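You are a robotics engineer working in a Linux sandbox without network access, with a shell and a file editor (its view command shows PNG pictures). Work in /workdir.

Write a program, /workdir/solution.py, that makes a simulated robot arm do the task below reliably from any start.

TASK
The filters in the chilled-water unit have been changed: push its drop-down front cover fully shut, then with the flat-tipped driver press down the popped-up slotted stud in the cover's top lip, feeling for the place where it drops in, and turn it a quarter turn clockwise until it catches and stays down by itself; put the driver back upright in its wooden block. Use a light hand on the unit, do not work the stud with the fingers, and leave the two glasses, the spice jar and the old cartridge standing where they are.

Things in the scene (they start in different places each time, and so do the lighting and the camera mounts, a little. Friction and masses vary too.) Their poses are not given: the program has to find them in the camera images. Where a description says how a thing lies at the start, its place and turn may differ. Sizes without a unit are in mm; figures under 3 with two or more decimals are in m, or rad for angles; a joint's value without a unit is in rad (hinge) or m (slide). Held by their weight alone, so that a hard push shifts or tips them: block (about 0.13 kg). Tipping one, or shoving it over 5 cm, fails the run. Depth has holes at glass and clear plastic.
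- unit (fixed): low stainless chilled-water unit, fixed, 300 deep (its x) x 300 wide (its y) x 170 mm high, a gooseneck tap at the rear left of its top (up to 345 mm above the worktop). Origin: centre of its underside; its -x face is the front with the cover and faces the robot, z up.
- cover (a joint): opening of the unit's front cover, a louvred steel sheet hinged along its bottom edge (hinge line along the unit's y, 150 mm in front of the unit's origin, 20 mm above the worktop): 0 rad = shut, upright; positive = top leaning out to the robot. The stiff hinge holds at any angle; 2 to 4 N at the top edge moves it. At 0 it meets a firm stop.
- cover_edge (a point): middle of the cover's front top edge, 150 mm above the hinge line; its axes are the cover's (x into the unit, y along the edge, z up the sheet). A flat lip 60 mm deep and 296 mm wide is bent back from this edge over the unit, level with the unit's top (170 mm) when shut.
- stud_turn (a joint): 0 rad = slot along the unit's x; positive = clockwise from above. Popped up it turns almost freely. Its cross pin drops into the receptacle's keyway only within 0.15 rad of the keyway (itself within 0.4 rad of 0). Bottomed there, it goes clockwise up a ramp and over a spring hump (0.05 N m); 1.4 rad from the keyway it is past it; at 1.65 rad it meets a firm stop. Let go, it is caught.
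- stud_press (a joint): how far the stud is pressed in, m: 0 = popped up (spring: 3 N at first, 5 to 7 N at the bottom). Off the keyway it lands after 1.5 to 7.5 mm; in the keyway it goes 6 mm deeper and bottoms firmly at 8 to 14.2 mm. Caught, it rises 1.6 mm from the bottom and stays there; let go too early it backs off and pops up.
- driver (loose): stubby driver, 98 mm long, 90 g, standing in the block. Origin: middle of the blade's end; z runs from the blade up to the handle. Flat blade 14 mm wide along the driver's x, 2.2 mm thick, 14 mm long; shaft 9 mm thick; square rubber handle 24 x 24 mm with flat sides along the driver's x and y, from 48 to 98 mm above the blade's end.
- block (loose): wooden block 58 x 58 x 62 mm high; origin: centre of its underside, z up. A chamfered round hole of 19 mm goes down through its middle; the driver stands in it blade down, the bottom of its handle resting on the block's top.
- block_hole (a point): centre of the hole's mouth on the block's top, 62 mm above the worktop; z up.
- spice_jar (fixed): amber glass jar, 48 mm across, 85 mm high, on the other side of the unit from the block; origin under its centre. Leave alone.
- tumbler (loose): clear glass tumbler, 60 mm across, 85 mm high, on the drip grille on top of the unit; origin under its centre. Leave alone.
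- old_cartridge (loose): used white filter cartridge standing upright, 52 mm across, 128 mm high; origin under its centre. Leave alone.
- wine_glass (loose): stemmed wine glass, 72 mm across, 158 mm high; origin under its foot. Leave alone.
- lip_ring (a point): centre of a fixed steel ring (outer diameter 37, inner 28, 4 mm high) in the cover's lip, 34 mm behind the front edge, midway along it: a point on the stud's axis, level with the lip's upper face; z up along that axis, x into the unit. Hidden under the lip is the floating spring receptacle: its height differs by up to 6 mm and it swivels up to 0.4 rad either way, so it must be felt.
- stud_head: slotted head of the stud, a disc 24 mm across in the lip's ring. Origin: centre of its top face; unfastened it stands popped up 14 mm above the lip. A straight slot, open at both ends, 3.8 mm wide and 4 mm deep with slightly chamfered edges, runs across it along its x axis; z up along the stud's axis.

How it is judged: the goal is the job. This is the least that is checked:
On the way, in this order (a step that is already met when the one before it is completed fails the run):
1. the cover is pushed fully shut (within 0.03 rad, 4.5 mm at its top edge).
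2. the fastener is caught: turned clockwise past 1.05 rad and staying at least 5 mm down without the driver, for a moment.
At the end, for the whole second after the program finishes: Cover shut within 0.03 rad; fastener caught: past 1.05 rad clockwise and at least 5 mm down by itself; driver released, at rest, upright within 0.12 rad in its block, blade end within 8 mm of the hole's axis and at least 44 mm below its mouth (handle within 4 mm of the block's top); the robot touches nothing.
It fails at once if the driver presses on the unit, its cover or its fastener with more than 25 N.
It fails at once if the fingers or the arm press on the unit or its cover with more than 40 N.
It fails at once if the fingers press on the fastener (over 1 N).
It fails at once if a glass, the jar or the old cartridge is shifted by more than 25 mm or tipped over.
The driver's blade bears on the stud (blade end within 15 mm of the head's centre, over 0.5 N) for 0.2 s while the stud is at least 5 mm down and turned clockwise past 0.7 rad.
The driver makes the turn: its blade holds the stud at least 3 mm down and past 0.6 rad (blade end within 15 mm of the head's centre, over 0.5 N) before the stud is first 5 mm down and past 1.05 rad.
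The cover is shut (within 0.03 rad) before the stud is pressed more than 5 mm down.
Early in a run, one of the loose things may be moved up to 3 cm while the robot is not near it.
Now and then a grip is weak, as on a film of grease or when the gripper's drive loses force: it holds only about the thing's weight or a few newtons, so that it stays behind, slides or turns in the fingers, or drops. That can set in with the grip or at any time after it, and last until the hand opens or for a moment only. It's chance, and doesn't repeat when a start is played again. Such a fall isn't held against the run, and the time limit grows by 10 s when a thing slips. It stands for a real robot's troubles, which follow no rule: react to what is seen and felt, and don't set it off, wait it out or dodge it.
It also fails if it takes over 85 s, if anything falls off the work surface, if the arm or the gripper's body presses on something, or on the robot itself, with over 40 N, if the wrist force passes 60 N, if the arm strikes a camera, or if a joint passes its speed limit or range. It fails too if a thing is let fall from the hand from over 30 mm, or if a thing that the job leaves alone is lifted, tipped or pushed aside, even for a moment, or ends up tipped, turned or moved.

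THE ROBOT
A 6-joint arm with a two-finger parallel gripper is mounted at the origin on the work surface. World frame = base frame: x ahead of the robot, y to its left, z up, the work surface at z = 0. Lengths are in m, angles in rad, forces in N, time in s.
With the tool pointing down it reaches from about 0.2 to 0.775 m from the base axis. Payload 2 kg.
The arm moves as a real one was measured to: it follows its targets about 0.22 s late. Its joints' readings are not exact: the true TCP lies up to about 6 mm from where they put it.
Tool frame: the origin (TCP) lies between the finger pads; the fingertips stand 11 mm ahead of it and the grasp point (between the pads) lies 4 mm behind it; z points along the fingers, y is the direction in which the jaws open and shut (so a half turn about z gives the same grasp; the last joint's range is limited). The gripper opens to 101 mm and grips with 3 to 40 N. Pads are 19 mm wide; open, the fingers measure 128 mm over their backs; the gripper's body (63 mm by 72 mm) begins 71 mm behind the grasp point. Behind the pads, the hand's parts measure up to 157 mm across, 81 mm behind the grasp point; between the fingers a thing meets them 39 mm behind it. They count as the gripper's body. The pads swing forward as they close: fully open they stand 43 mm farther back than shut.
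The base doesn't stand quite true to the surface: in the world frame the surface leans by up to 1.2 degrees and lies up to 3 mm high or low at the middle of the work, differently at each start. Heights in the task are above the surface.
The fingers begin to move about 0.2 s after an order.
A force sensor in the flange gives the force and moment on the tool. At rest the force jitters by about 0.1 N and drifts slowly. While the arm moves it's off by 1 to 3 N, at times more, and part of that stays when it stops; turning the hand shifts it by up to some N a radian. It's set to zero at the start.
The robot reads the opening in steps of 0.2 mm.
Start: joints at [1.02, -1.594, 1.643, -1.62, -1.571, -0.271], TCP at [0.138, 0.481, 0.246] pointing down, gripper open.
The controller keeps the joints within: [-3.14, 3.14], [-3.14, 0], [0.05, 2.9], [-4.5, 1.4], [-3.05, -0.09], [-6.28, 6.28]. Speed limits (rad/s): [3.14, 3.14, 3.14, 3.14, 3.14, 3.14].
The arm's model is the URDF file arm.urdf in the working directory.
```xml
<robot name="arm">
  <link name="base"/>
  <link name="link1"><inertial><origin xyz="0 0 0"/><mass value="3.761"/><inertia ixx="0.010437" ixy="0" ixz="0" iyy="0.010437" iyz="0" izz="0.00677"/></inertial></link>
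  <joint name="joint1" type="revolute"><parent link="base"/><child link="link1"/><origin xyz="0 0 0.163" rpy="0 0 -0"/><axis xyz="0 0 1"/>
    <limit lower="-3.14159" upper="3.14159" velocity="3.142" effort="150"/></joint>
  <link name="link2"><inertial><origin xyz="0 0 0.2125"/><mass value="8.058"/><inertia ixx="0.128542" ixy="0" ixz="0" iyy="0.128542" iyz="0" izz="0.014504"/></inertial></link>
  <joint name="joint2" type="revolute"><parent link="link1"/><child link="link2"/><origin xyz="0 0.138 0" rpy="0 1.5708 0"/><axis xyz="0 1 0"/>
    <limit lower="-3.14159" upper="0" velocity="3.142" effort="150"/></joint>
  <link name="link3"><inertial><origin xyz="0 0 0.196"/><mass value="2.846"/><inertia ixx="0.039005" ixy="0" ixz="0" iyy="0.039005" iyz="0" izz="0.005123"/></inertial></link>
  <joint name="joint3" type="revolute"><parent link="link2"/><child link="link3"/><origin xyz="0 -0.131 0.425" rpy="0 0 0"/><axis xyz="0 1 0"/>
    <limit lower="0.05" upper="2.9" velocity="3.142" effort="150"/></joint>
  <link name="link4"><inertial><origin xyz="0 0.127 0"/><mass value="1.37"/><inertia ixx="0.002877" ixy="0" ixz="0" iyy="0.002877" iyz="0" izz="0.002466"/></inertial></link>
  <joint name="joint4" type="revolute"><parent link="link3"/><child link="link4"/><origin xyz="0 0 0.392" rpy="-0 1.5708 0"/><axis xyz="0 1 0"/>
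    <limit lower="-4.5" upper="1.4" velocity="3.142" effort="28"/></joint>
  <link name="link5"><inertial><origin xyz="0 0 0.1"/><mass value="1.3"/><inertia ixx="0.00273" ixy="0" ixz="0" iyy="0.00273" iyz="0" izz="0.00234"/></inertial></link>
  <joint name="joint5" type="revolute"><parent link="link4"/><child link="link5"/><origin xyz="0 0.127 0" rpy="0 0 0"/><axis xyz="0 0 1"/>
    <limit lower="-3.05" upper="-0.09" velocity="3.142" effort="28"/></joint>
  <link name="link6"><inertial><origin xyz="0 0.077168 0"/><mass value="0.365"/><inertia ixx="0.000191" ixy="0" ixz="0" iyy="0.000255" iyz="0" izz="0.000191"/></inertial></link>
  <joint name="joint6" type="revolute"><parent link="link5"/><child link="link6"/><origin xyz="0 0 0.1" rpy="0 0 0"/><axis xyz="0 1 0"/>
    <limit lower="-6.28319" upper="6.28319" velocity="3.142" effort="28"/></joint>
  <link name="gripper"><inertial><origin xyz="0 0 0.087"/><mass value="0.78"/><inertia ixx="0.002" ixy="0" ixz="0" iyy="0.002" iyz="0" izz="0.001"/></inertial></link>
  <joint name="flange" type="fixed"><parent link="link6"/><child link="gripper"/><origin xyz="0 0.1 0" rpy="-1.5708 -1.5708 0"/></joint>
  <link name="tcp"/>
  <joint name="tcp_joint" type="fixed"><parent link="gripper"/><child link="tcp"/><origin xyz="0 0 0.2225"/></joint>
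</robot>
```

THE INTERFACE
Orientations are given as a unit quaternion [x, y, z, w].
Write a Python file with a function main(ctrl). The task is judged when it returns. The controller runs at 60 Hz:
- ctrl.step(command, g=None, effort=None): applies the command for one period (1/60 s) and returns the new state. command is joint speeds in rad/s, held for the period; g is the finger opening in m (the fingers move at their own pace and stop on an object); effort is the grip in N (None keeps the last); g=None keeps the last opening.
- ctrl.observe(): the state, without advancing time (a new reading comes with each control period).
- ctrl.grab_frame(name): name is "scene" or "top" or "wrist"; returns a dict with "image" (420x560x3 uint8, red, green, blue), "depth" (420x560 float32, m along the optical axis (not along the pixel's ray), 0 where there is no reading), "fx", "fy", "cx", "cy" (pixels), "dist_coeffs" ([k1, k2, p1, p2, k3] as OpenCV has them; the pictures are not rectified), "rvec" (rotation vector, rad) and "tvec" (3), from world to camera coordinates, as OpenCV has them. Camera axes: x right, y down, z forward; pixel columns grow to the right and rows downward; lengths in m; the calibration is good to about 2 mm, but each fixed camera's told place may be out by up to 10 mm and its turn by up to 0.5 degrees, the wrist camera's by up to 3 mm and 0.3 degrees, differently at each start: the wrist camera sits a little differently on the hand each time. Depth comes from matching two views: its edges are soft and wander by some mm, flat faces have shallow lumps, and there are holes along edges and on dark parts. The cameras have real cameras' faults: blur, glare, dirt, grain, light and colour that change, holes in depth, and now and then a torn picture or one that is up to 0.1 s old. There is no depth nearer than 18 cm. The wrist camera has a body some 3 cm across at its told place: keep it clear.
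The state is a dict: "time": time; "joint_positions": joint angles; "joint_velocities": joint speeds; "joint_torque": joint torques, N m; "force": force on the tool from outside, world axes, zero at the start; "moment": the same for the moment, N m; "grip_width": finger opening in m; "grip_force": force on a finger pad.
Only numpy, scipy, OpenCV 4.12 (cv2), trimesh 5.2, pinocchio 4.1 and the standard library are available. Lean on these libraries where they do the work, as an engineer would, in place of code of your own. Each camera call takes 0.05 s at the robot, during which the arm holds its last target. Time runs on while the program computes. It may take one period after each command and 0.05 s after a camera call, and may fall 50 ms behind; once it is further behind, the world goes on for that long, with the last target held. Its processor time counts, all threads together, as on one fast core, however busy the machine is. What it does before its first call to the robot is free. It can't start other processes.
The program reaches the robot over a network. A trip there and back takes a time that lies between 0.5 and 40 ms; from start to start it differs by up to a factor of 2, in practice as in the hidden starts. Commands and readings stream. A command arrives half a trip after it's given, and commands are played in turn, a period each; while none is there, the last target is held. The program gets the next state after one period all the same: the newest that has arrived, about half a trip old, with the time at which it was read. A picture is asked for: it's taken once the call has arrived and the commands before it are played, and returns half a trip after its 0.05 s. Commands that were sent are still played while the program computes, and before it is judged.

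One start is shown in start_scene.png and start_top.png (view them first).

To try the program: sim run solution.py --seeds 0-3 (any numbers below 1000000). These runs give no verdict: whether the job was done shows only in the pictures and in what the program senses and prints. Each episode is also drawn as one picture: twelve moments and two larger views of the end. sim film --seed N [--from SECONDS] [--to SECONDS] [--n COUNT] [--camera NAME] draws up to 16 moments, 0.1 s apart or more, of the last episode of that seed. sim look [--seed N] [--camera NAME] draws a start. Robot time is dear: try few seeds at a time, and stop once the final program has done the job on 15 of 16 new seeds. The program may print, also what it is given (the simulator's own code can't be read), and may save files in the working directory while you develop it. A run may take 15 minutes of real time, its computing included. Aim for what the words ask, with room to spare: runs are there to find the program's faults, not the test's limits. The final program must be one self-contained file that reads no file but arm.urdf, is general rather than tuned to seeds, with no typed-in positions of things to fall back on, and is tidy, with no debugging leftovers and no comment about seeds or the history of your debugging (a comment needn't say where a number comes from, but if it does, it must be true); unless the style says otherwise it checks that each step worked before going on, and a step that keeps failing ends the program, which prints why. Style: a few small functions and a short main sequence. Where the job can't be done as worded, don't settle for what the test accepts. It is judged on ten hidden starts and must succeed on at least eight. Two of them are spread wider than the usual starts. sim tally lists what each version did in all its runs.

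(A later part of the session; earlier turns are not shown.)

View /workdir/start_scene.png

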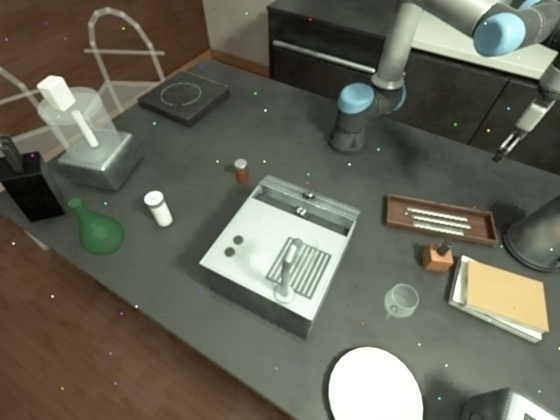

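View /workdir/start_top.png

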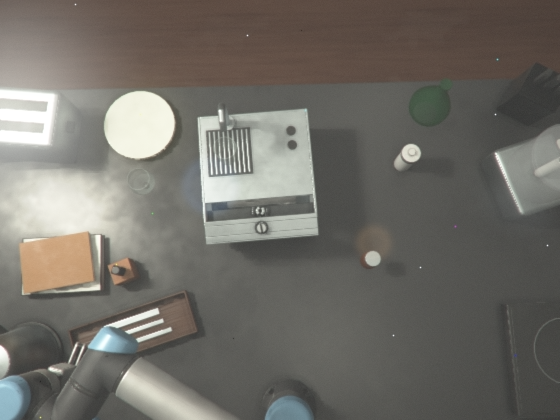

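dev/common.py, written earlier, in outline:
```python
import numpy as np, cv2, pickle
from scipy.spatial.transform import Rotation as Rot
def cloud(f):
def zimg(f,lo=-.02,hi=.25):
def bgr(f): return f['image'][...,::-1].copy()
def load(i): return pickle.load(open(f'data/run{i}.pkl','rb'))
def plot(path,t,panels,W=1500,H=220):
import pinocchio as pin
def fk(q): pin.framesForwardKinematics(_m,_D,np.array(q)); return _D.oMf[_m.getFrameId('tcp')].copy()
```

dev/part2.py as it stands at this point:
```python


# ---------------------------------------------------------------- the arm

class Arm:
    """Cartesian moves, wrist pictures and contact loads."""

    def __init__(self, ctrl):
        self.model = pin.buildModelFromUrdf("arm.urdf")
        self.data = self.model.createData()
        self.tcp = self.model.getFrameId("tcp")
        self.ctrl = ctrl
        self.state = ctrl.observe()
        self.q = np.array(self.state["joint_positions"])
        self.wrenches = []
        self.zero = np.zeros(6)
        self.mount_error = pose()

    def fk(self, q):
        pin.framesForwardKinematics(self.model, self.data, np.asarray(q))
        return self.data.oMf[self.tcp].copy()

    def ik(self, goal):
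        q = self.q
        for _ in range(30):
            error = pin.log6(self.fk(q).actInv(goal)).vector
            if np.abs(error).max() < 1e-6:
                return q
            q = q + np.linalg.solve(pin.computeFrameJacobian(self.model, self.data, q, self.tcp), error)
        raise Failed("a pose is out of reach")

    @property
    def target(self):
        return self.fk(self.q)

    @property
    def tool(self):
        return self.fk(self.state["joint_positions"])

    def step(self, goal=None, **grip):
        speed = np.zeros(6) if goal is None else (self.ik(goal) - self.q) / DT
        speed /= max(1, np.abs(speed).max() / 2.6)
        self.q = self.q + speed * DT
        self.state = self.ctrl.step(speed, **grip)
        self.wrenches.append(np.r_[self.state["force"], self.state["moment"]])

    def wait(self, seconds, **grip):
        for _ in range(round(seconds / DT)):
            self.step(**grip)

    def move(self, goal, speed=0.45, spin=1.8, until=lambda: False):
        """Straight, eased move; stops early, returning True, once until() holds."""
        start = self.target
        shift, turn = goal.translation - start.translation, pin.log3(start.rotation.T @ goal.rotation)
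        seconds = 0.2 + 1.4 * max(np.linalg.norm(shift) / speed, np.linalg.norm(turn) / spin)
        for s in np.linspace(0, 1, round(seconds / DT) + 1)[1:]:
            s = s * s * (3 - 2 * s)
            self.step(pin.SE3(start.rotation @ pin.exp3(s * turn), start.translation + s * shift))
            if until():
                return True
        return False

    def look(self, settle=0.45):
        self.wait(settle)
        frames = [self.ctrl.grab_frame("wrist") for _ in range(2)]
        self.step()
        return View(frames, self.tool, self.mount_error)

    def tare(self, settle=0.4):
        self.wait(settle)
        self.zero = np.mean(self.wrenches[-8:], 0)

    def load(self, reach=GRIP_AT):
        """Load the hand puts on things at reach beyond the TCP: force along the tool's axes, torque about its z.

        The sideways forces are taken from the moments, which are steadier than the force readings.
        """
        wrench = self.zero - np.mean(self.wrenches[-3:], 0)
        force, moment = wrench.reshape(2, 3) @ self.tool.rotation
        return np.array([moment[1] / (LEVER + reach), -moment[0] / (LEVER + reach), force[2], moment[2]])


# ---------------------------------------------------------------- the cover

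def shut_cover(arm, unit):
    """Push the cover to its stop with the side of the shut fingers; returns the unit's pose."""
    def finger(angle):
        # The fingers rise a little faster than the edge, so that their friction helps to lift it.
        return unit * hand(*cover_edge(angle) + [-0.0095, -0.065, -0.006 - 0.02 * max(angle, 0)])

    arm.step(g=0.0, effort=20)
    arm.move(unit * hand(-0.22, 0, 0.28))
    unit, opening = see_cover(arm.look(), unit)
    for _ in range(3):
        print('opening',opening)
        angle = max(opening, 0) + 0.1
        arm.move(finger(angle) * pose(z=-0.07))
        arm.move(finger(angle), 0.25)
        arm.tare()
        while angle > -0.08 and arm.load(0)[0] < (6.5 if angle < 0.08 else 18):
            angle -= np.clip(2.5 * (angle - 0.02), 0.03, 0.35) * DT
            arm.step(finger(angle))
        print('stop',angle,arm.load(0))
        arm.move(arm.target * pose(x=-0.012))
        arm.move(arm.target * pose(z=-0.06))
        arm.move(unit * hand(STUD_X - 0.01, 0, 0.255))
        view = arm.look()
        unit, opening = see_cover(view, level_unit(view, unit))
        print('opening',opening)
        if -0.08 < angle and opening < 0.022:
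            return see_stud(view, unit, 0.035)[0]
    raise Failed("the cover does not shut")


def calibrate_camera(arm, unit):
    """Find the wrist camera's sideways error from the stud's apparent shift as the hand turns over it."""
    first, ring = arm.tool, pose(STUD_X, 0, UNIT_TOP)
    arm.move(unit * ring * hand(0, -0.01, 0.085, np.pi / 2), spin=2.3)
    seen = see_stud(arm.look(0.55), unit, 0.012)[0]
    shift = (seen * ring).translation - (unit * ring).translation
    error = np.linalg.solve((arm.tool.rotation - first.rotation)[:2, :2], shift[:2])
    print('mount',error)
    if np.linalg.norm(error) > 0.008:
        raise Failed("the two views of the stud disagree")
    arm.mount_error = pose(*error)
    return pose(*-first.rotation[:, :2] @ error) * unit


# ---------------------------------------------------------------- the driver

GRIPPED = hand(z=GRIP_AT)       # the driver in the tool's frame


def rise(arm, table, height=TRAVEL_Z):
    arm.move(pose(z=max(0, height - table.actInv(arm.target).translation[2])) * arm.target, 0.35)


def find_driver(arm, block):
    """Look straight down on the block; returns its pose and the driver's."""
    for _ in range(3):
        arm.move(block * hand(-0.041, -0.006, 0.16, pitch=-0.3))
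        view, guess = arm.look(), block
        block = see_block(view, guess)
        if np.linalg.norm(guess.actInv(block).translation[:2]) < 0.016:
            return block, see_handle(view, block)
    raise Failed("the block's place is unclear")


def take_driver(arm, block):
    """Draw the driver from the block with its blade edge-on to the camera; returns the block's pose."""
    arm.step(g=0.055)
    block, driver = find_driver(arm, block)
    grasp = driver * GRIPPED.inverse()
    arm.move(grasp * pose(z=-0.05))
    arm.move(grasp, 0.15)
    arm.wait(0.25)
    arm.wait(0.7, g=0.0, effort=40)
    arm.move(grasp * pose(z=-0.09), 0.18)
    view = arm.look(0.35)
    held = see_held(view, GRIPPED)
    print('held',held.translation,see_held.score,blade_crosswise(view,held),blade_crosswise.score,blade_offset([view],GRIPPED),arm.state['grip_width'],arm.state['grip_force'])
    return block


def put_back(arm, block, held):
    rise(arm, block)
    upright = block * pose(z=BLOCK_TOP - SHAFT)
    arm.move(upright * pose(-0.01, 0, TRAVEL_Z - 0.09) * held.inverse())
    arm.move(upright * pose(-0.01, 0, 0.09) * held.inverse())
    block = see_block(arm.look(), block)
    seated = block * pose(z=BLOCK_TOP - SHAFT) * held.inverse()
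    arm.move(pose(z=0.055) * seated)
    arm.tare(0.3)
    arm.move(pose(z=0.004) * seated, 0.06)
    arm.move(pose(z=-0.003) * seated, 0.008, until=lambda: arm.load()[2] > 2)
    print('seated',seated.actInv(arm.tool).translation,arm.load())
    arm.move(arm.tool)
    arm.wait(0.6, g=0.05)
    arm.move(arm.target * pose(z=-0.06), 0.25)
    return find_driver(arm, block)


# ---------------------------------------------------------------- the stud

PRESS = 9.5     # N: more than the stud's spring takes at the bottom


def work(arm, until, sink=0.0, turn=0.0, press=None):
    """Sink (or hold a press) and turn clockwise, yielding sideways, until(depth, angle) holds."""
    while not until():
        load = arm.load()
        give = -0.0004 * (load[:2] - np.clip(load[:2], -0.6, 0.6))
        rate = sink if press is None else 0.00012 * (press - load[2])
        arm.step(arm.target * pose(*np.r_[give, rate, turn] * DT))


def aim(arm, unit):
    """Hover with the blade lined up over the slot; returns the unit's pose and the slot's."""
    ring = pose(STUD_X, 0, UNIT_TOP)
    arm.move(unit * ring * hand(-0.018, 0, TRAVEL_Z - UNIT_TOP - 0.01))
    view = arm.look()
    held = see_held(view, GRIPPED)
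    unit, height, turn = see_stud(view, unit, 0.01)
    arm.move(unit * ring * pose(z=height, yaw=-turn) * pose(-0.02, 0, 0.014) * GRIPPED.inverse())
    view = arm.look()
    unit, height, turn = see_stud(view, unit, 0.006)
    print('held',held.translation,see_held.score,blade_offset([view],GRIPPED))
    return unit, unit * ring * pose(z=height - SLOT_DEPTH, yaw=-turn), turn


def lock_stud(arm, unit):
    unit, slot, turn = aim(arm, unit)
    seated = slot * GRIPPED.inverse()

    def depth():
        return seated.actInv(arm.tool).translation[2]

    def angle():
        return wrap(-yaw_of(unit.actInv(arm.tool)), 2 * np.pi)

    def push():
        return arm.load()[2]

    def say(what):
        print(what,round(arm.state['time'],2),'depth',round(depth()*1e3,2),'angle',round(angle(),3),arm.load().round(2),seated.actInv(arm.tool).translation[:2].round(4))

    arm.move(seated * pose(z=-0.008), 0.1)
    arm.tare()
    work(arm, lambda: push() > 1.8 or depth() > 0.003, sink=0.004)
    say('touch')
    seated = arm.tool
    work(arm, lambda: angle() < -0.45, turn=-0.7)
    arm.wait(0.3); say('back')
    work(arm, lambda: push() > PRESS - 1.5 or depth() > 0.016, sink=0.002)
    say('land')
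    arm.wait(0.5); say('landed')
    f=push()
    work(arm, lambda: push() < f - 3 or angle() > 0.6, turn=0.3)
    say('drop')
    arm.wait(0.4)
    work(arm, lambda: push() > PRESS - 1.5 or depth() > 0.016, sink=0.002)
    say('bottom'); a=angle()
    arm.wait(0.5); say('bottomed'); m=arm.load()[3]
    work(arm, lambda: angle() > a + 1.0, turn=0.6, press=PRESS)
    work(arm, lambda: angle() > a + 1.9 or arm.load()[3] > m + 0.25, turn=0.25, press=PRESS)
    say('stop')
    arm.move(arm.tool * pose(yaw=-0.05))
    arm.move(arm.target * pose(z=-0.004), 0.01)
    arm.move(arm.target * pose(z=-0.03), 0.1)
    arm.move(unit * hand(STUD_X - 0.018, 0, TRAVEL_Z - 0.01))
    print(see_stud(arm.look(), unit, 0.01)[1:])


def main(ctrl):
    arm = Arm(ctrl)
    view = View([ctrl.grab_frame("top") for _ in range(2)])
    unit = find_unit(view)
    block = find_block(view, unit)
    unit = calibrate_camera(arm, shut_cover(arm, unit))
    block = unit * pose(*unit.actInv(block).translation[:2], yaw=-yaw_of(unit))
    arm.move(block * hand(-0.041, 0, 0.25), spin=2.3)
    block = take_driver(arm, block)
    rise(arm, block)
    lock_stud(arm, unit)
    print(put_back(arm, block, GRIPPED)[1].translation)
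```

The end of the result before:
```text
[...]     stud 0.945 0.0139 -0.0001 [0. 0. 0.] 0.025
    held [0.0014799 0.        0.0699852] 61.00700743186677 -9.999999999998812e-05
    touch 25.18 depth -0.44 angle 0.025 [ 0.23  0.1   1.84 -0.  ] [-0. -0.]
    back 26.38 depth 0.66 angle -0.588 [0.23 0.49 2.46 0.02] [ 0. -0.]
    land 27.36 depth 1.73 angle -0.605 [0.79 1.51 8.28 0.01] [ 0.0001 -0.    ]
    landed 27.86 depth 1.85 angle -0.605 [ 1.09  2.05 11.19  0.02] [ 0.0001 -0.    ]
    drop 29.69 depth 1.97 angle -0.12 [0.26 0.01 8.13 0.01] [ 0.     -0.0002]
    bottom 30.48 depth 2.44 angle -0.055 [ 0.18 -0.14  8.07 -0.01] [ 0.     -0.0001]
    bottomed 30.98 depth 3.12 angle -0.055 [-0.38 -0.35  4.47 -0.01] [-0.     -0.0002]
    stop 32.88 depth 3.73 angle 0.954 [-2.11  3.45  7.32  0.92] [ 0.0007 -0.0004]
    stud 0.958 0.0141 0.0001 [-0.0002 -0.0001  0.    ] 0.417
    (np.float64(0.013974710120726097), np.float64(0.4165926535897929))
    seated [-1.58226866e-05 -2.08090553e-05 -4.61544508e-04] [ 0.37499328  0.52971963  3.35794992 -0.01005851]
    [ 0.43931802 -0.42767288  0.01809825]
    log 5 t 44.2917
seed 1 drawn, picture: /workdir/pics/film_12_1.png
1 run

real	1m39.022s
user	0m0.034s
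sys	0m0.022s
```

```bash
cd /workdir; cat > dev/p2.py <<'E'
from common import *
import sys
d=series(int(sys.argv[1]),*map(float,sys.argv[2:4]))
p0=d['p'][0]; F=d['force']-d['force'][:8].mean(0); M=d['moment']-d['moment'][:8].mean(0)
plot('pics/p.png',d['time'],[('Fz',F[:,2]),('Fxy from M',np.c_[-M[:,1],M[:,0]]/.39),('Mz',M[:,2]),('xy mm cmd(r,g) act(b,k)',np.c_[d['pc'][:,:2]-p0[:2],d['p'][:,:2]-p0[:2]]*1e3),('z',np.clip(np.c_[d['pc'][:,2]-p0[2],d['p'][:,2]-p0[2]]*1e3,-99,3)),('yaw',np.c_[d['yawc'],d['yaw']]),('grip',np.c_[d['grip_width']*1e3,d['grip_force']])],H=180)
E
python dev/p2.py 5 23 34.3
```

View /workdir/pics/p.png

View /workdir/pics/film_12_1.png

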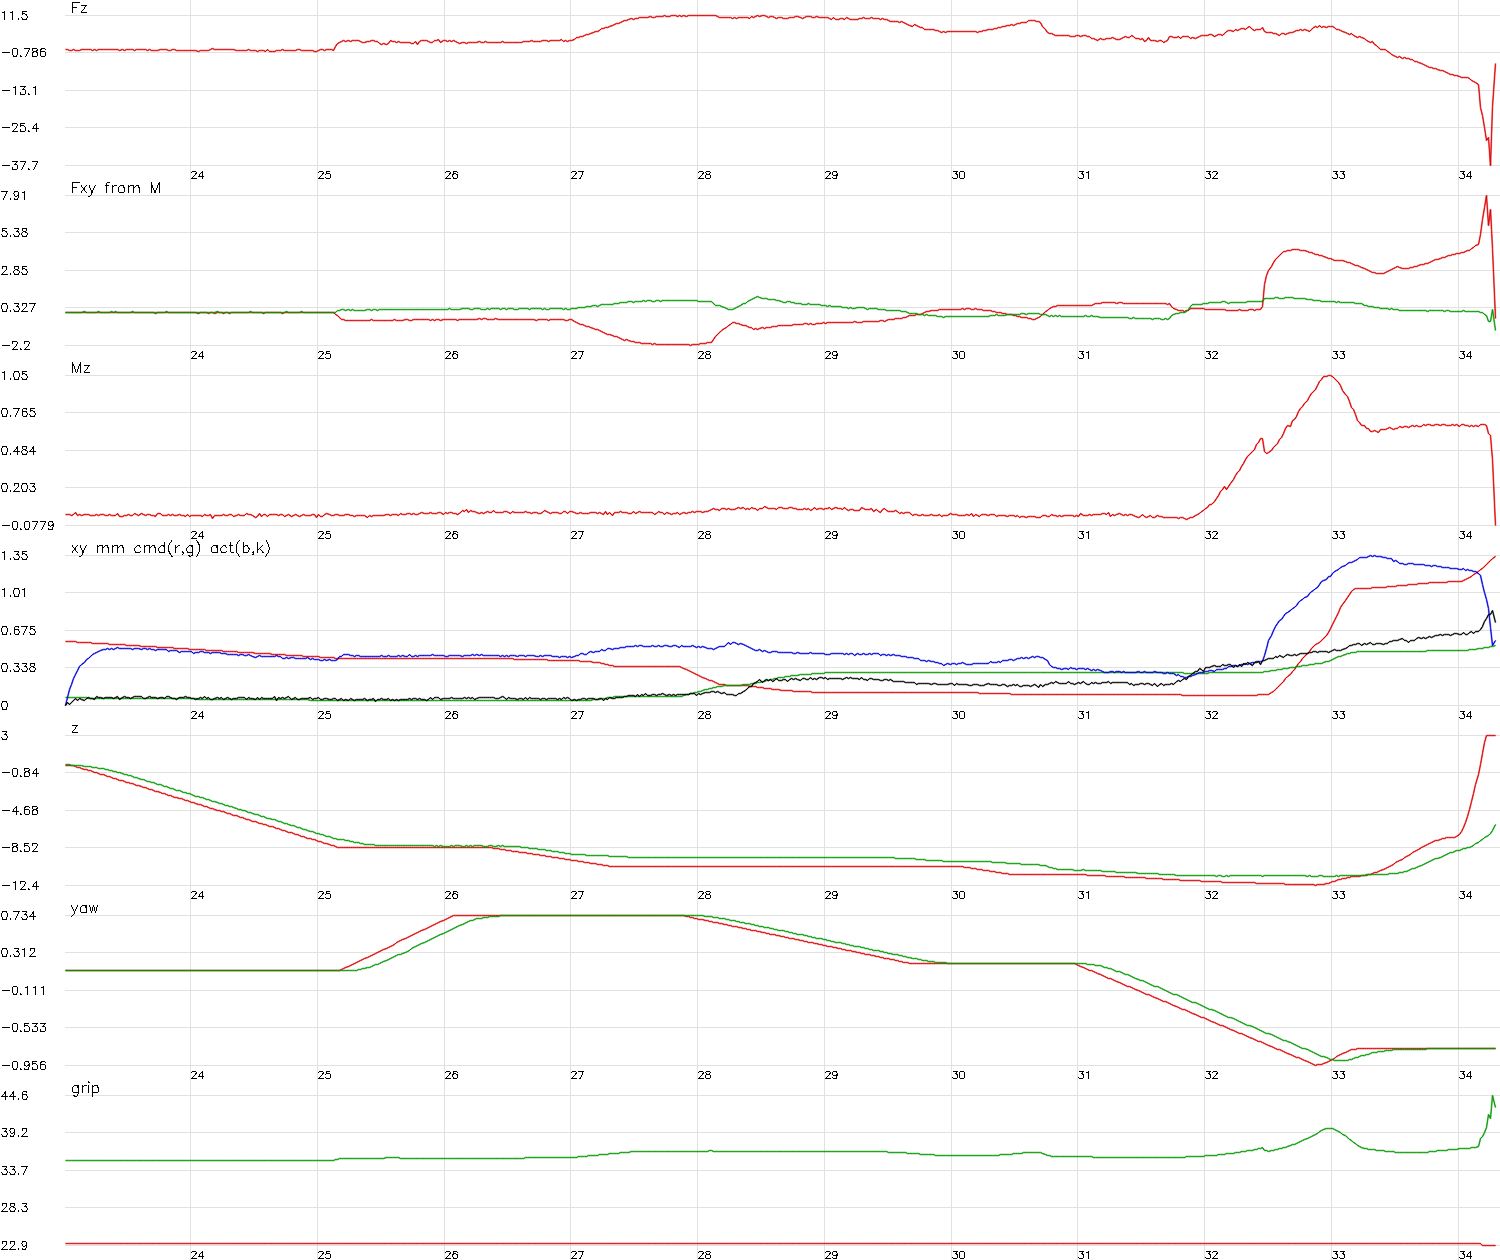

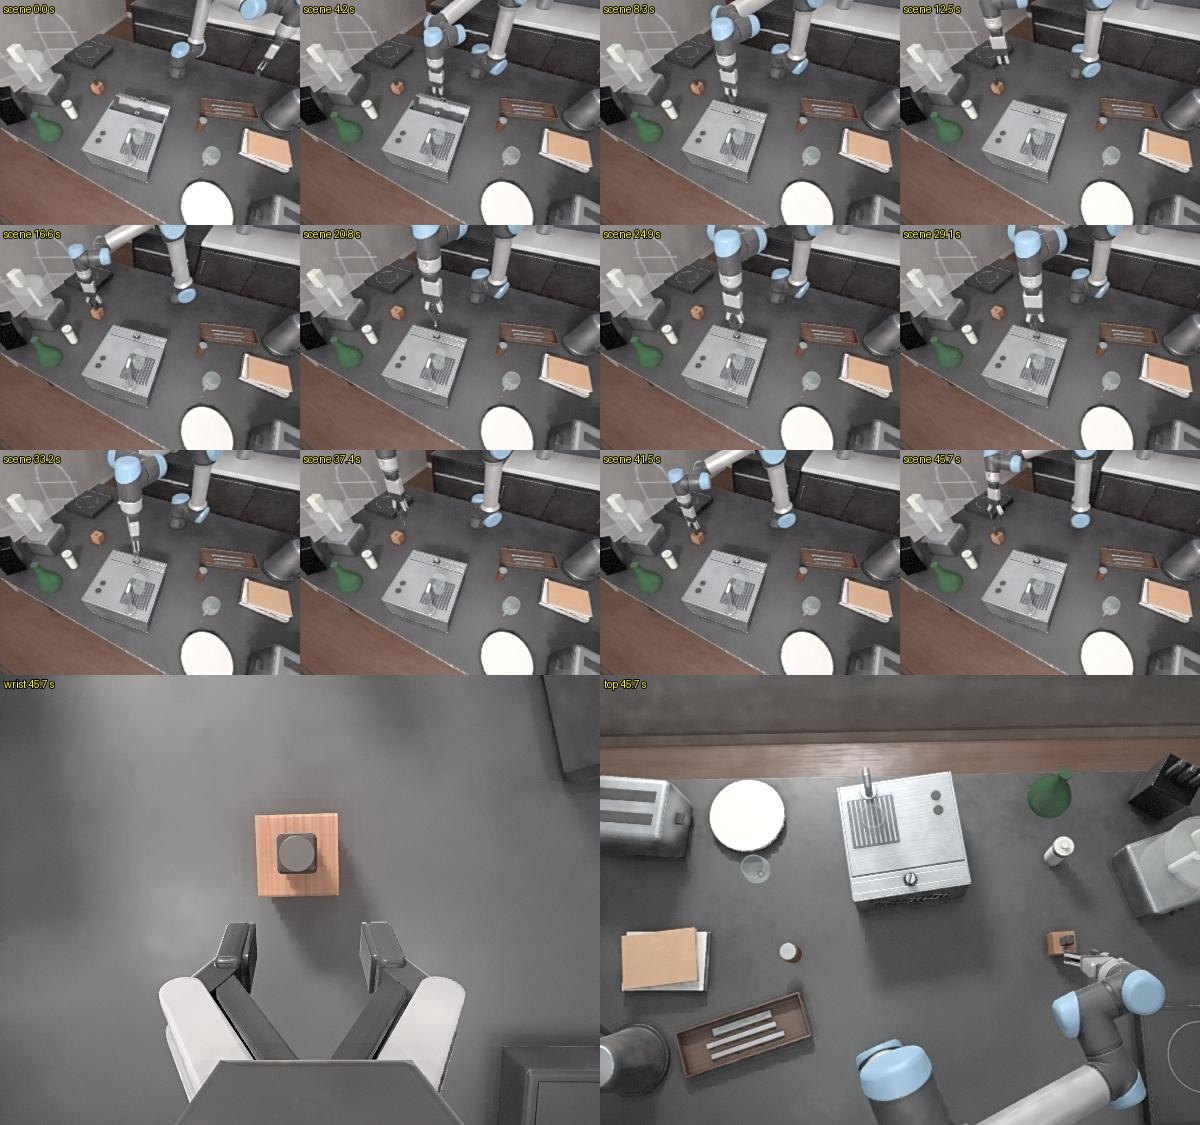

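```bash
cd /workdir; python - <<'E'
s=open('dev/part2.py').read()
a=s.index("PRESS = 9.5"); b=s.index("def aim")
s=s[:a]+'''PRESS = 10.0    # N: more than the stud's spring takes at the bottom


def work(arm, until, sink=None, turn=0.0, seconds=15):
    """Turn clockwise, yielding sideways, until() holds.

    The blade sinks at the given speed. Without one it presses with PRESS and turns only while
    the stud bears that force, so it pauses wherever the stud gives way.
    """
    for _ in range(round(seconds / DT)):
        if until():
            return
        load = arm.load()
        give = -0.0004 * (load[:2] - np.clip(load[:2], -0.6, 0.6))
        rates = (sink, turn) if sink is not None else (
            min(0.00036 * (PRESS - load[2]), 0.0024), turn * np.clip((load[2] - PRESS + 2) / 1.2, 0, 1))
        arm.step(arm.target * pose(*np.r_[give, rates] * DT))
    raise Failed("the stud does not move as it should")


'''+s[b:]
a=s.index("    arm.move(seated * pose(z=-0.008), 0.1)"); b=s.index("    arm.move(unit * hand(STUD_X - 0.018, 0, TRAVEL_Z - 0.01))\n    print")
s=s[:a]+'''    def blocked(rise):
        twist = np.array(arm.wrenches[-30:])[:, 5]
        return abs(twist[-4:].mean() - twist[:8].mean()) > rise

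    arm.move(seated * pose(z=-0.007), 0.1)
    arm.tare()
    work(arm, lambda: push() > 1.6 or depth() > 0.003, sink=0.004)
    say('touch')
    seated = arm.tool
    work(arm, lambda: angle() < -0.55 or blocked(0.06), sink=0, turn=-0.6)
    say('back')
    work(arm, lambda: push() > PRESS - 1 or depth() > 0.016)
    say('land'); landing = depth()
    work(arm, lambda: depth() > landing + 0.004 or angle() > 0.6 or blocked(0.08), turn=0.35)
    say('drop'); key = angle()
    work(arm, lambda: push() > PRESS - 1 or depth() > 0.016)
    say('bottom')
    work(arm, lambda: angle() > key + 1.4 or blocked(0.1), turn=0.6)
    say('fast')
    work(arm, lambda: angle() > key + 2.0 or (angle() > key+1.55 and blocked(0.04)) or blocked(0.1), turn=0.15)
    say('stop')
    arm.move(arm.tool * pose(yaw=-0.1))
    arm.wait(0.2)
    work(arm, lambda: depth() < -0.006, sink=-0.015)
    say('out')
    arm.move(arm.target * pose(z=-0.02))
'''+s[b:]
open('dev/part2.py','w').write(s)
E
cat dev/part1.py dev/part2.py dev/logwrap.py > dev/x.py; time sim run dev/x.py --seeds 1-3
```

```text
seed 1: ran (50.08 s, 0.59 s of it while the program computed)
  peaks (forces smoothed over 0.04 s; joint_speed as a share of its limit): {'wrist_N': 12.51, 'joint_speed': 0.62}
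  printed:
    opening 0.5513887912722926
    stop 0.004982926181312103 [6.83107244 0.36157133 0.63473137 0.02249082]
    opening -0.0004592233279895165
    stud 0.949 0.0138 -0.0001 [-0.003  -0.0178  0.    ] 0.025
    stud 0.894 0.0138 -0.0001 [-0.0002 -0.0042  0.    ] 0.025
    mount [-0.00200119 -0.00218999]
    held [0.0014799 0.        0.0699852] 64.00776458397073 False 0.0 -0.00019999999999998838 0.023023000000000002 35.13885319232941
    stud 0.95 0.0139 -0.0 [ 0.     -0.0004  0.    ] 0.025
    stud 0.946 0.0139 -0.0001 [0.     0.0002 0.    ] 0.025
    held [ 1.45990267e-03 -1.22464680e-19  6.89854005e-02] 69.70915013258163 -9.999999999998812e-05
    touch 24.89 depth -0.38 angle 0.025 [0.21 0.12 1.81 0.  ] [0. 0.]
    back 26.07 depth 0.67 angle -0.555 [0.22 0.46 2.88 0.02] [ 0. -0.]
    land 27.02 depth 1.76 angle -0.685 [0.72 1.74 9.08 0.02] [ 0.0001 -0.    ]
    drop 31.29 depth 5.79 angle -0.001 [-0.37 -0.38  4.74 -0.  ] [-0.     -0.0002]
    bottom 33.52 depth 9.4 angle -0.001 [ 0.4  -0.07  9.1  -0.  ] [ 0.0001 -0.0001]
    fast 36.09 depth 9.48 angle 1.408 [-0.42 -0.5   9.02 -0.05] [ 0.0001 -0.    ]
    stop 36.46 depth 9.49 angle 1.552 [-0.53 -0.79 10.21 -0.1 ] [ 0.0001 -0.    ]
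    out 38.23 depth -6.18 angle 1.452 [ 0.13 -0.04 -0.97 -0.13] [-0. -0.]
    stud 0.944 0.0047 0.0 [ 0.0002 -0.0002  0.    ] 1.392
    (np.float64(0.004660408775284203), np.float64(1.3915926535897931))
    seated [-2.22999240e-05 -2.21064859e-05 -2.15093014e-04] [ 0.4052011   0.51630087  2.63167587 -0.0069768 ]
    [ 0.43811905 -0.42687273  0.01816679]
    log 6 t 48.6667
seed 2: ran (56.83 s, 0.62 s of it while the program computed)
  peaks (forces smoothed over 0.04 s; joint_speed as a share of its limit): {'wrist_N': 12.37, 'joint_speed': 0.67}
  printed:
    opening 0.47981414728644056
    stop -0.007655585751665889 [ 6.57297893 -0.10957211  1.71523382  0.03562002]
    opening 0.0012111916942797207
    stud 0.883 0.0138 -0.0 [-0.0023 -0.0103  0.    ] 0.192
    stud 0.933 0.0138 -0.0001 [ 0.0034 -0.0023  0.    ] 0.192
    mount [-0.00286566  0.00056904]
    held [-1.45990267e-03 -1.22464680e-19  6.89854005e-02] 67.32927267101844 False 0.0 0.00030000000000001293 0.023023000000000002 35.20481050014496
    stud 0.916 0.0138 -0.0 [-0.0001 -0.0005  0.    ] 0.192
    stud 0.867 0.0139 0.0001 [-0.      0.0007  0.    ] 0.192
    held [-1.45990267e-03 -1.22464680e-19  6.89854005e-02] 69.84776650356773 0.0004000000000000132
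    touch 23.91 depth -0.83 angle 0.192 [ 0.09 -0.62  1.68  0.  ] [-0.      0.0001]
    back 25.38 depth 0.66 angle -0.559 [0.91 0.01 2.56 0.  ] [-0.  0.]
    land 28.01 depth 5.58 angle -0.688 [1.37 1.12 9.09 0.01] [-0.  0.]
    drop 33.61 depth 9.58 angle 0.255 [-0.29 -0.37  6.2  -0.01] [-0.0001  0.0004]
    bottom 36.61 depth 13.25 angle 0.255 [ 0.33 -0.48  9.1  -0.01] [0.     0.0003]
    fast 39.17 depth 13.31 angle 1.656 [ 0.07 -2.05  9.98  0.1 ] [-0.0005  0.0004]
    stop 42.52 depth 13.29 angle 2.256 [ 0.73 -0.7   9.91  0.09] [-0.0009  0.0002]
    out 44.54 depth -6.12 angle 2.156 [-0.09  0.04 -0.3   0.05] [-0.001   0.0003]
    stud 0.931 0.0024 -0.0001 [-0.0002 -0.0006  0.    ] 2.017
    (np.float64(0.00253381910436265), np.float64(2.016592653589793))
    seated [-2.55715281e-05  9.48572023e-06 -5.91198891e-04] [ 0.64364066 -0.36619315  3.11191758 -0.01033552]
    [0.43463638 0.44522885 0.02111302]
    log 7 t 55.4083
seed 3: ran (60.78 s, 0.56 s of it while the program computed)
  peaks (forces smoothed over 0.04 s; joint_speed as a share of its limit): {'wrist_N': 9.94, 'joint_speed': 0.74}
  printed:
    opening 0.4896391039001963
    stop 0.01418839300716953 [ 6.84363731  0.18863917  1.10600459 -0.03923651]
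    opening -0.0028545115711832124
    stud 0.915 0.0138 -0.0002 [-0.002   0.0021  0.    ] 0.092
    stud 0.928 0.0139 -0.0001 [-0.     -0.0006  0.    ] 0.092
    mount [-0.00029371 -0.00029159]
    held [ 1.45990267e-03 -1.22464680e-19  6.89854005e-02] 71.09570570448494 False 0.0 -0.00029999999999998864 0.023345 21.900244653224945
    stud 0.947 0.0137 -0.0001 [-0.0005 -0.0005  0.    ] 0.092
    stud 0.931 0.0138 -0.0001 [0.0002 0.0002 0.    ] 0.067
    held [ 1.43990400e-03 -2.44929360e-19  6.79856005e-02] 74.17942655848213 -0.00019999999999998838
    touch 23.48 depth -0.74 angle 0.067 [0.13 0.12 2.17 0.01] [0. 0.]
    back 24.73 depth 0.72 angle -0.554 [-0.08  0.41  3.33  0.01] [ 0.0001 -0.    ]
    land 31.48 depth 15.8 angle -0.683 [0.76 1.76 9.1  0.02] [ 0.0001 -0.    ]
    drop 36.79 depth 19.81 angle 0.212 [-0.43 -0.25  5.65 -0.01] [ 0.0001 -0.    ]
    bottom 36.79 depth 19.81 angle 0.212 [-0.43 -0.25  5.65 -0.01] [ 0.0001 -0.    ]
    fast 42.02 depth 23.55 angle 1.618 [-0.64 -0.86  9.97  0.08] [-0.      0.0001]
    stop 45.27 depth 23.5 angle 2.194 [-0.68 -0.5   9.72  0.09] [-0.0002  0.0002]
    out 47.98 depth -6.15 angle 2.094 [-0.02 -0.1  -0.46  0.02] [-0.0003  0.0002]
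    stud 0.954 0.0044 0.0001 [-0.0004 -0.0003  0.    ] 1.942
    (np.float64(0.004282687191097645), np.float64(1.941592653589793))
    seated [-1.26387332e-04  5.90385451e-05  2.58315711e-03] [ 0.02728093  0.00595403  0.10203866 -0.00727096]
    [0.4210911  0.37516007 0.01445236]
    log 8 t 59.3833
seed 1 drawn, picture: /workdir/pics/film_15_1.png
seed 2 drawn, picture: /workdir/pics/film_15_2.png
seed 3 drawn, picture: /workdir/pics/film_15_3.png
3 run

real	2m7.262s
user	0m0.036s
sys	0m0.015s
```

```bash
cd /workdir; python dev/p2.py 6 23 39; cp pics/p.png pics/p0.png;  python dev/p2.py 7 22.3 45; cp pics/p.png pics/p1.png; python dev/p2.py 8 22 48.5; python - <<'E'
import sys; sys.path.insert(0,'dev')
from common import *
d=series(8,14,25)
for k in range(0,len(d['time']),20): print(round(d['time'][k],2),d['grip_width'][k].round(4),round(d['grip_force'][k],1),end=' | ')
E
```

View /workdir/pics/p0.png

View /workdir/pics/p1.png

View /workdir/pics/p.png

```text
14.0 0.0551 0.0 | 14.33 0.0551 0.0 | 14.67 0.0551 0.0 | 15.0 0.0551 0.0 | 15.33 0.0394 0.0 | 15.67 0.023 35.5 | 16.0 0.0233 21.9 | 16.33 0.0233 21.9 | 16.67 0.0233 21.9 | 17.16 0.0233 21.9 | 17.49 0.0233 21.9 | 17.82 0.0233 21.9 | 18.16 0.0233 21.9 | 18.49 0.0233 21.9 | 18.82 0.0233 21.9 | 19.16 0.0233 21.9 | 19.49 0.0233 21.9 | 20.02 0.0233 21.9 | 20.36 0.0233 21.9 | 20.79 0.0233 21.9 | 21.12 0.0233 21.9 | 21.46 0.0233 21.9 | 21.79 0.0233 21.9 | 22.12 0.0233 21.9 | 22.46 0.0233 21.9 | 22.79 0.0233 21.9 | 23.12 0.0233 21.9 | 23.46 0.0235 21.8 | 23.79 0.0235 21.9 | 24.12 0.0235 21.9 | 24.46 0.0235 21.9 | 24.79 0.0235 21.9 |
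```

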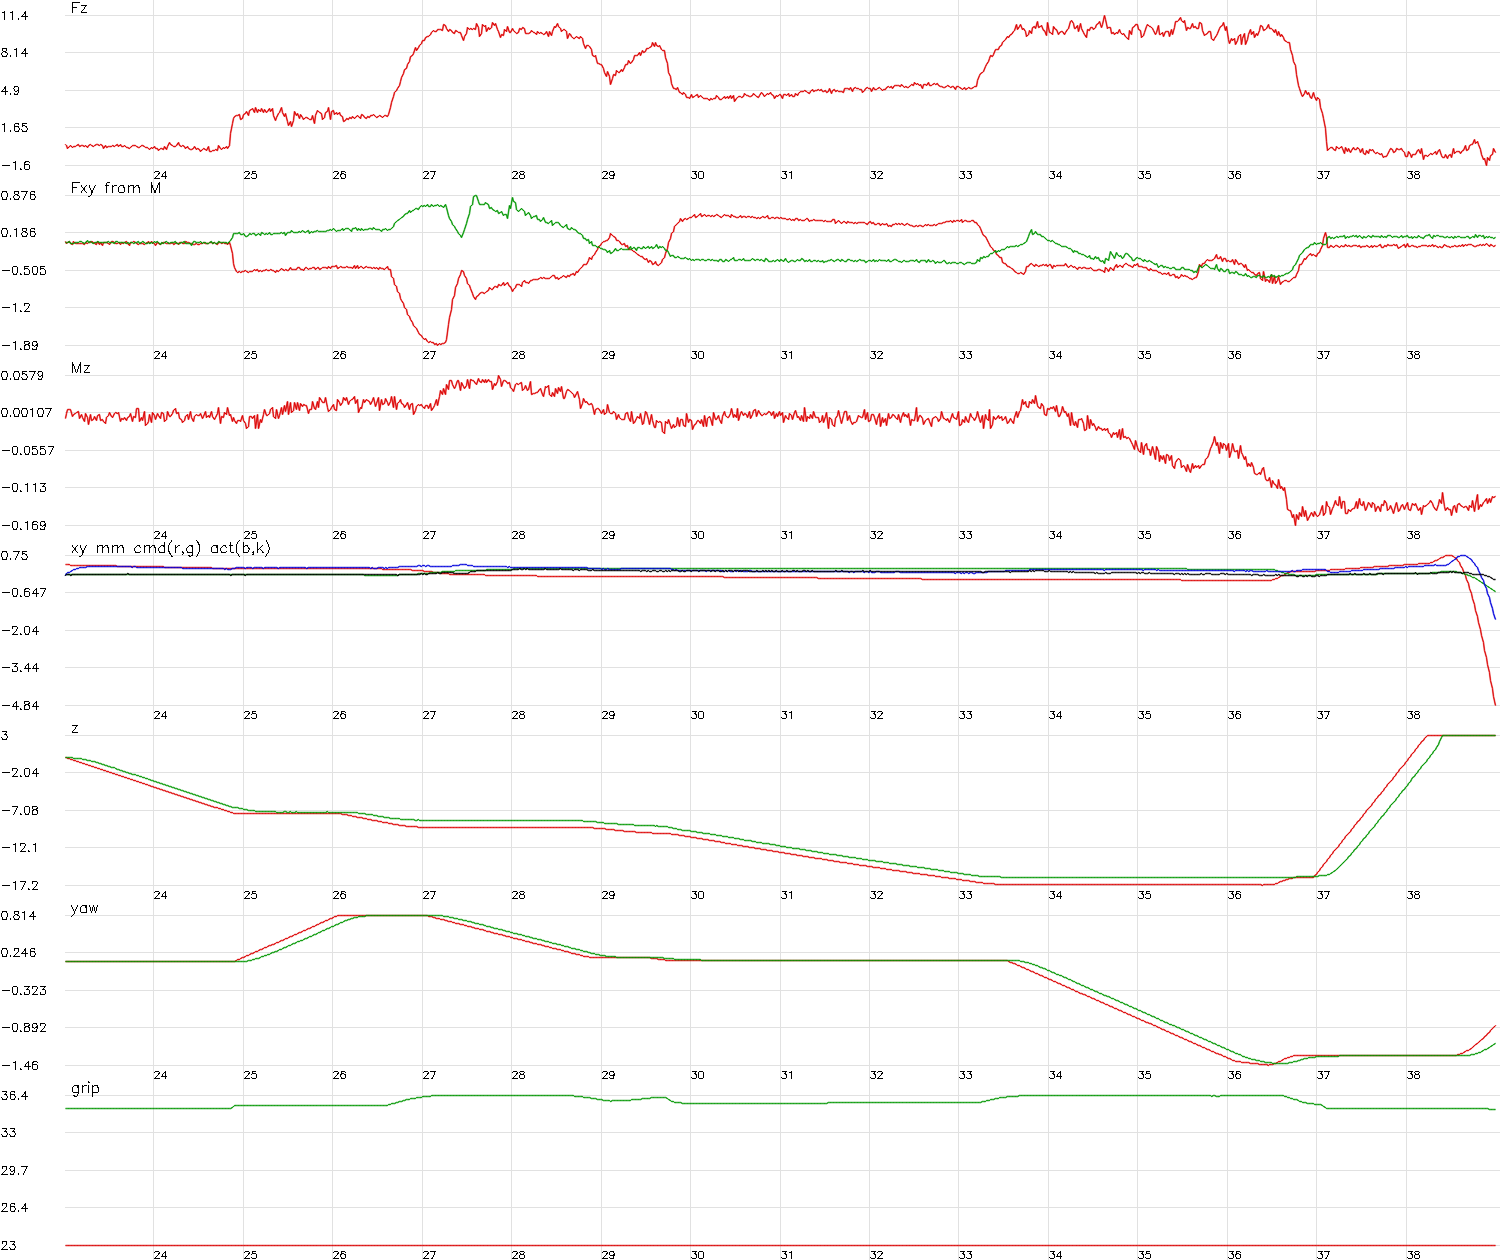

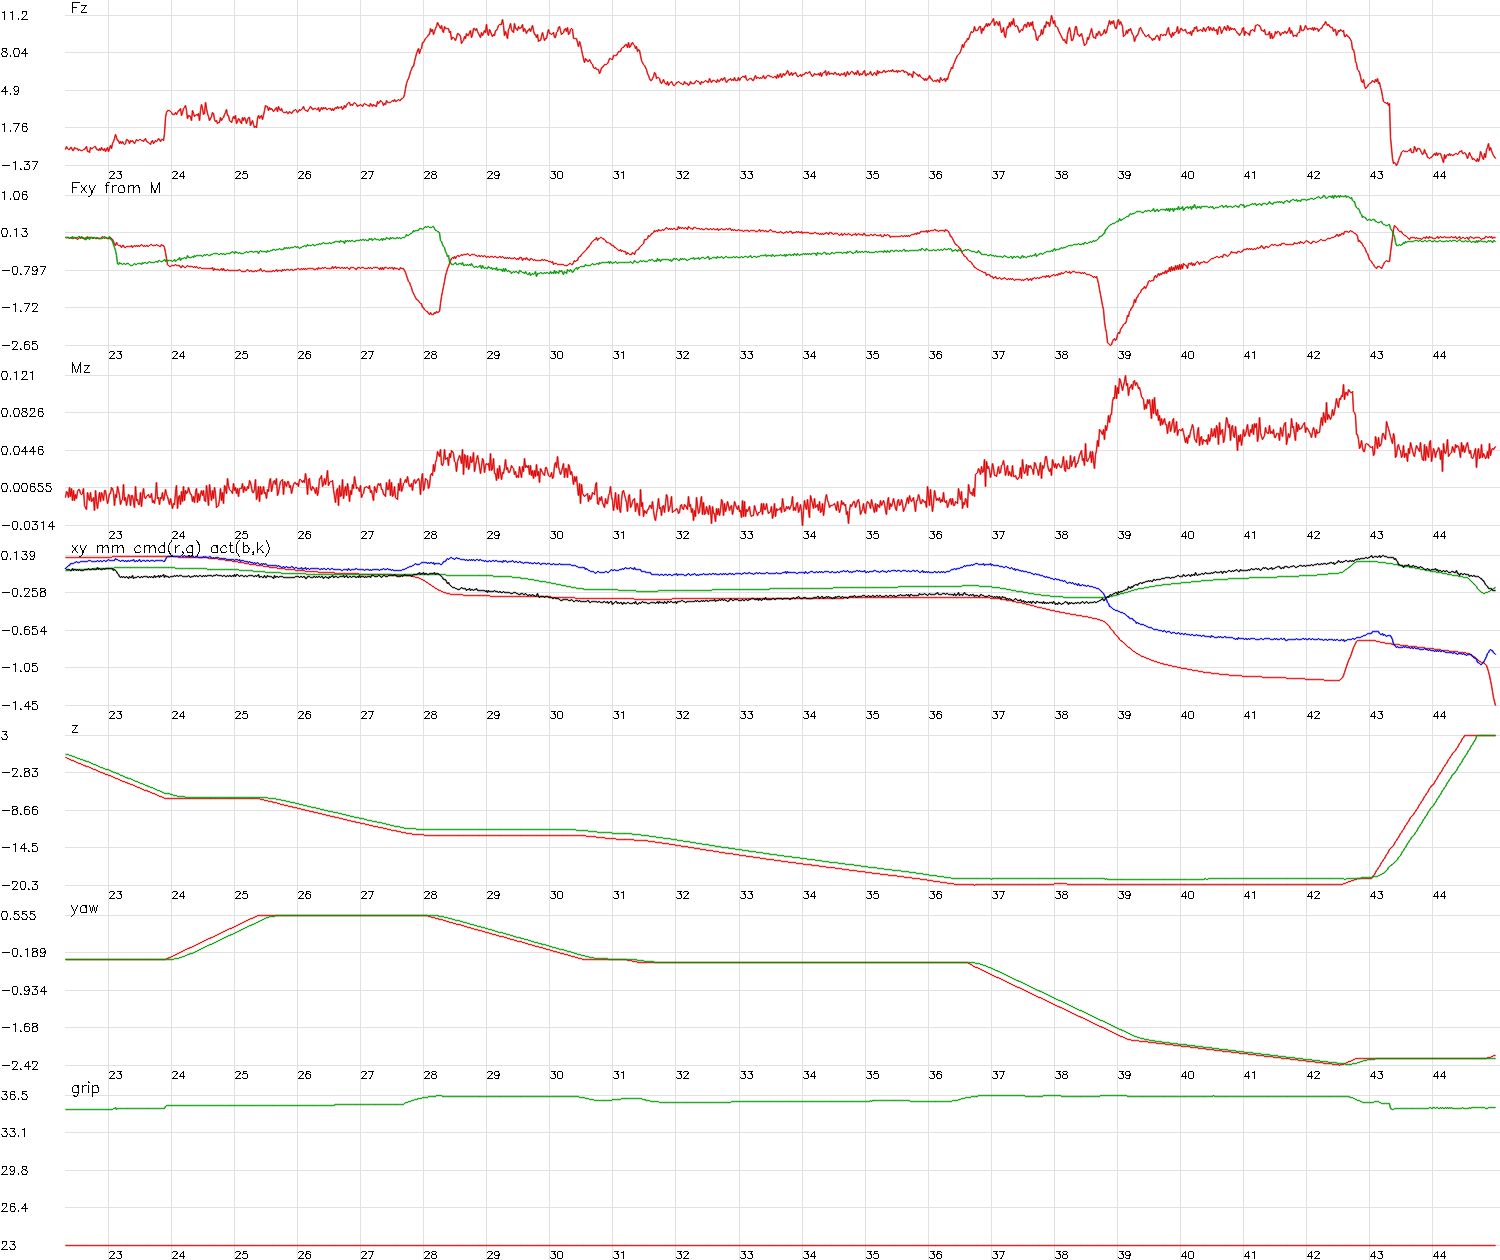

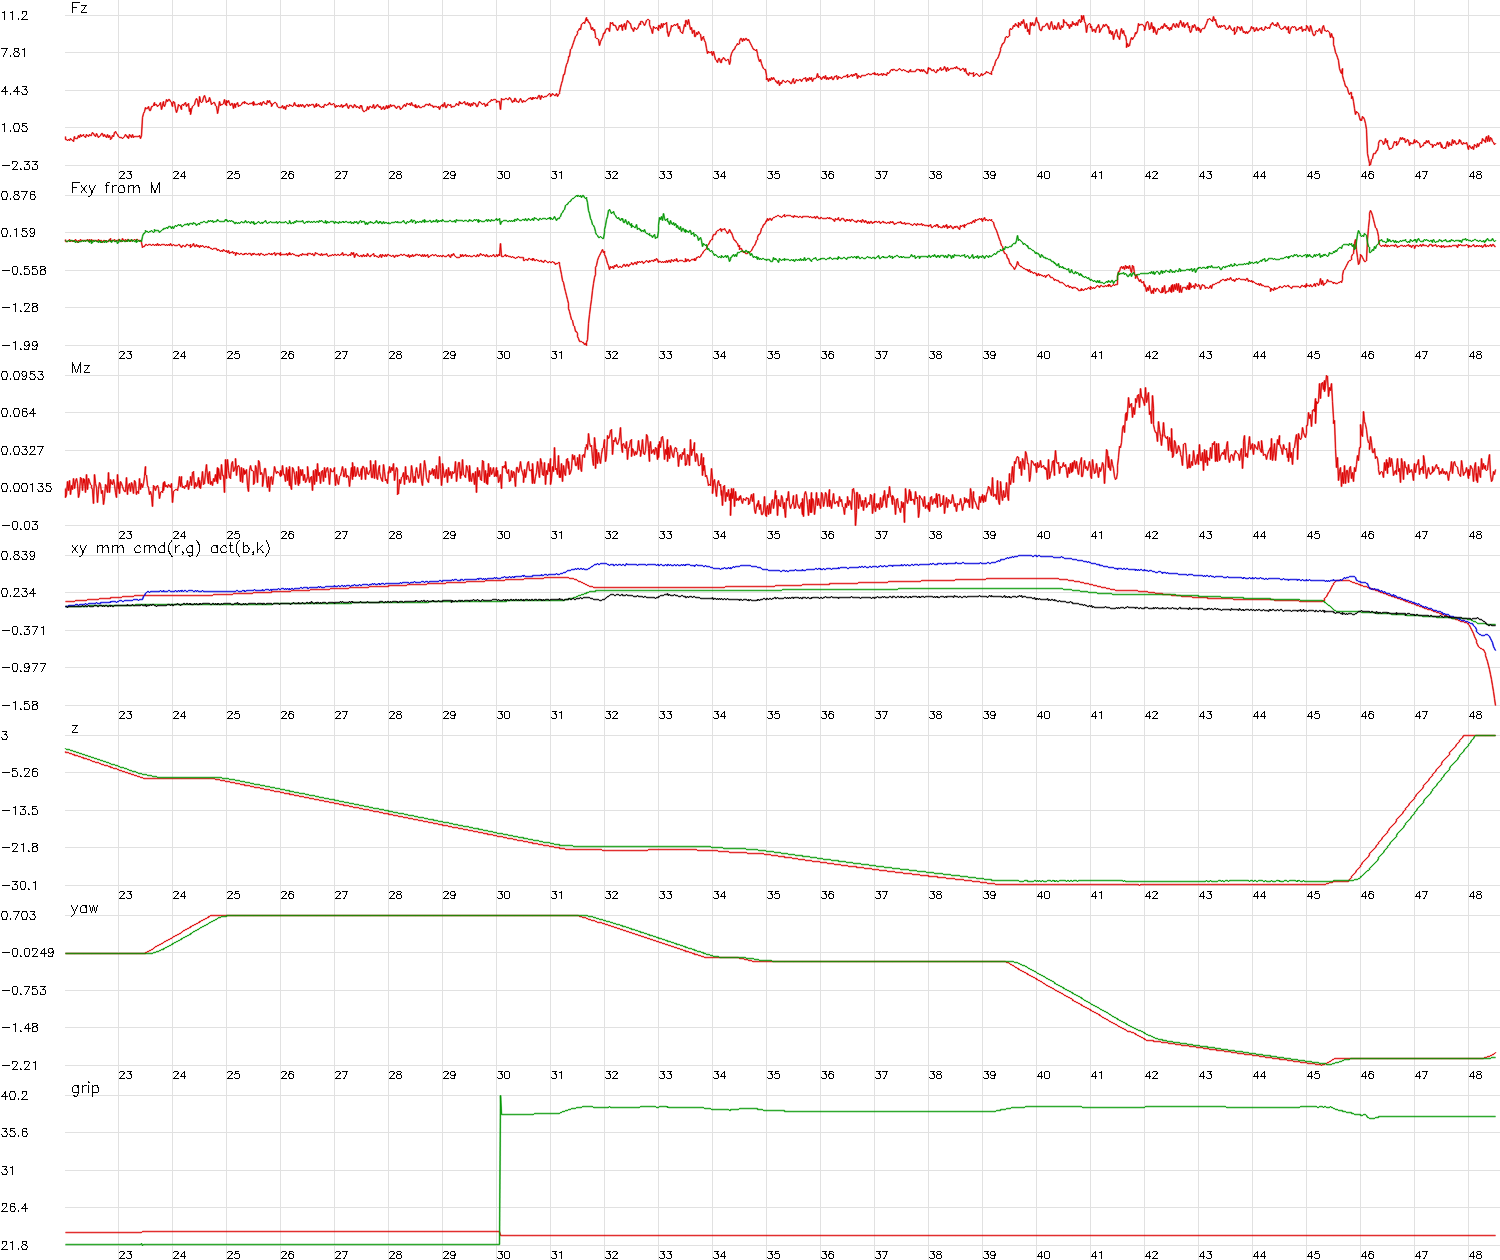

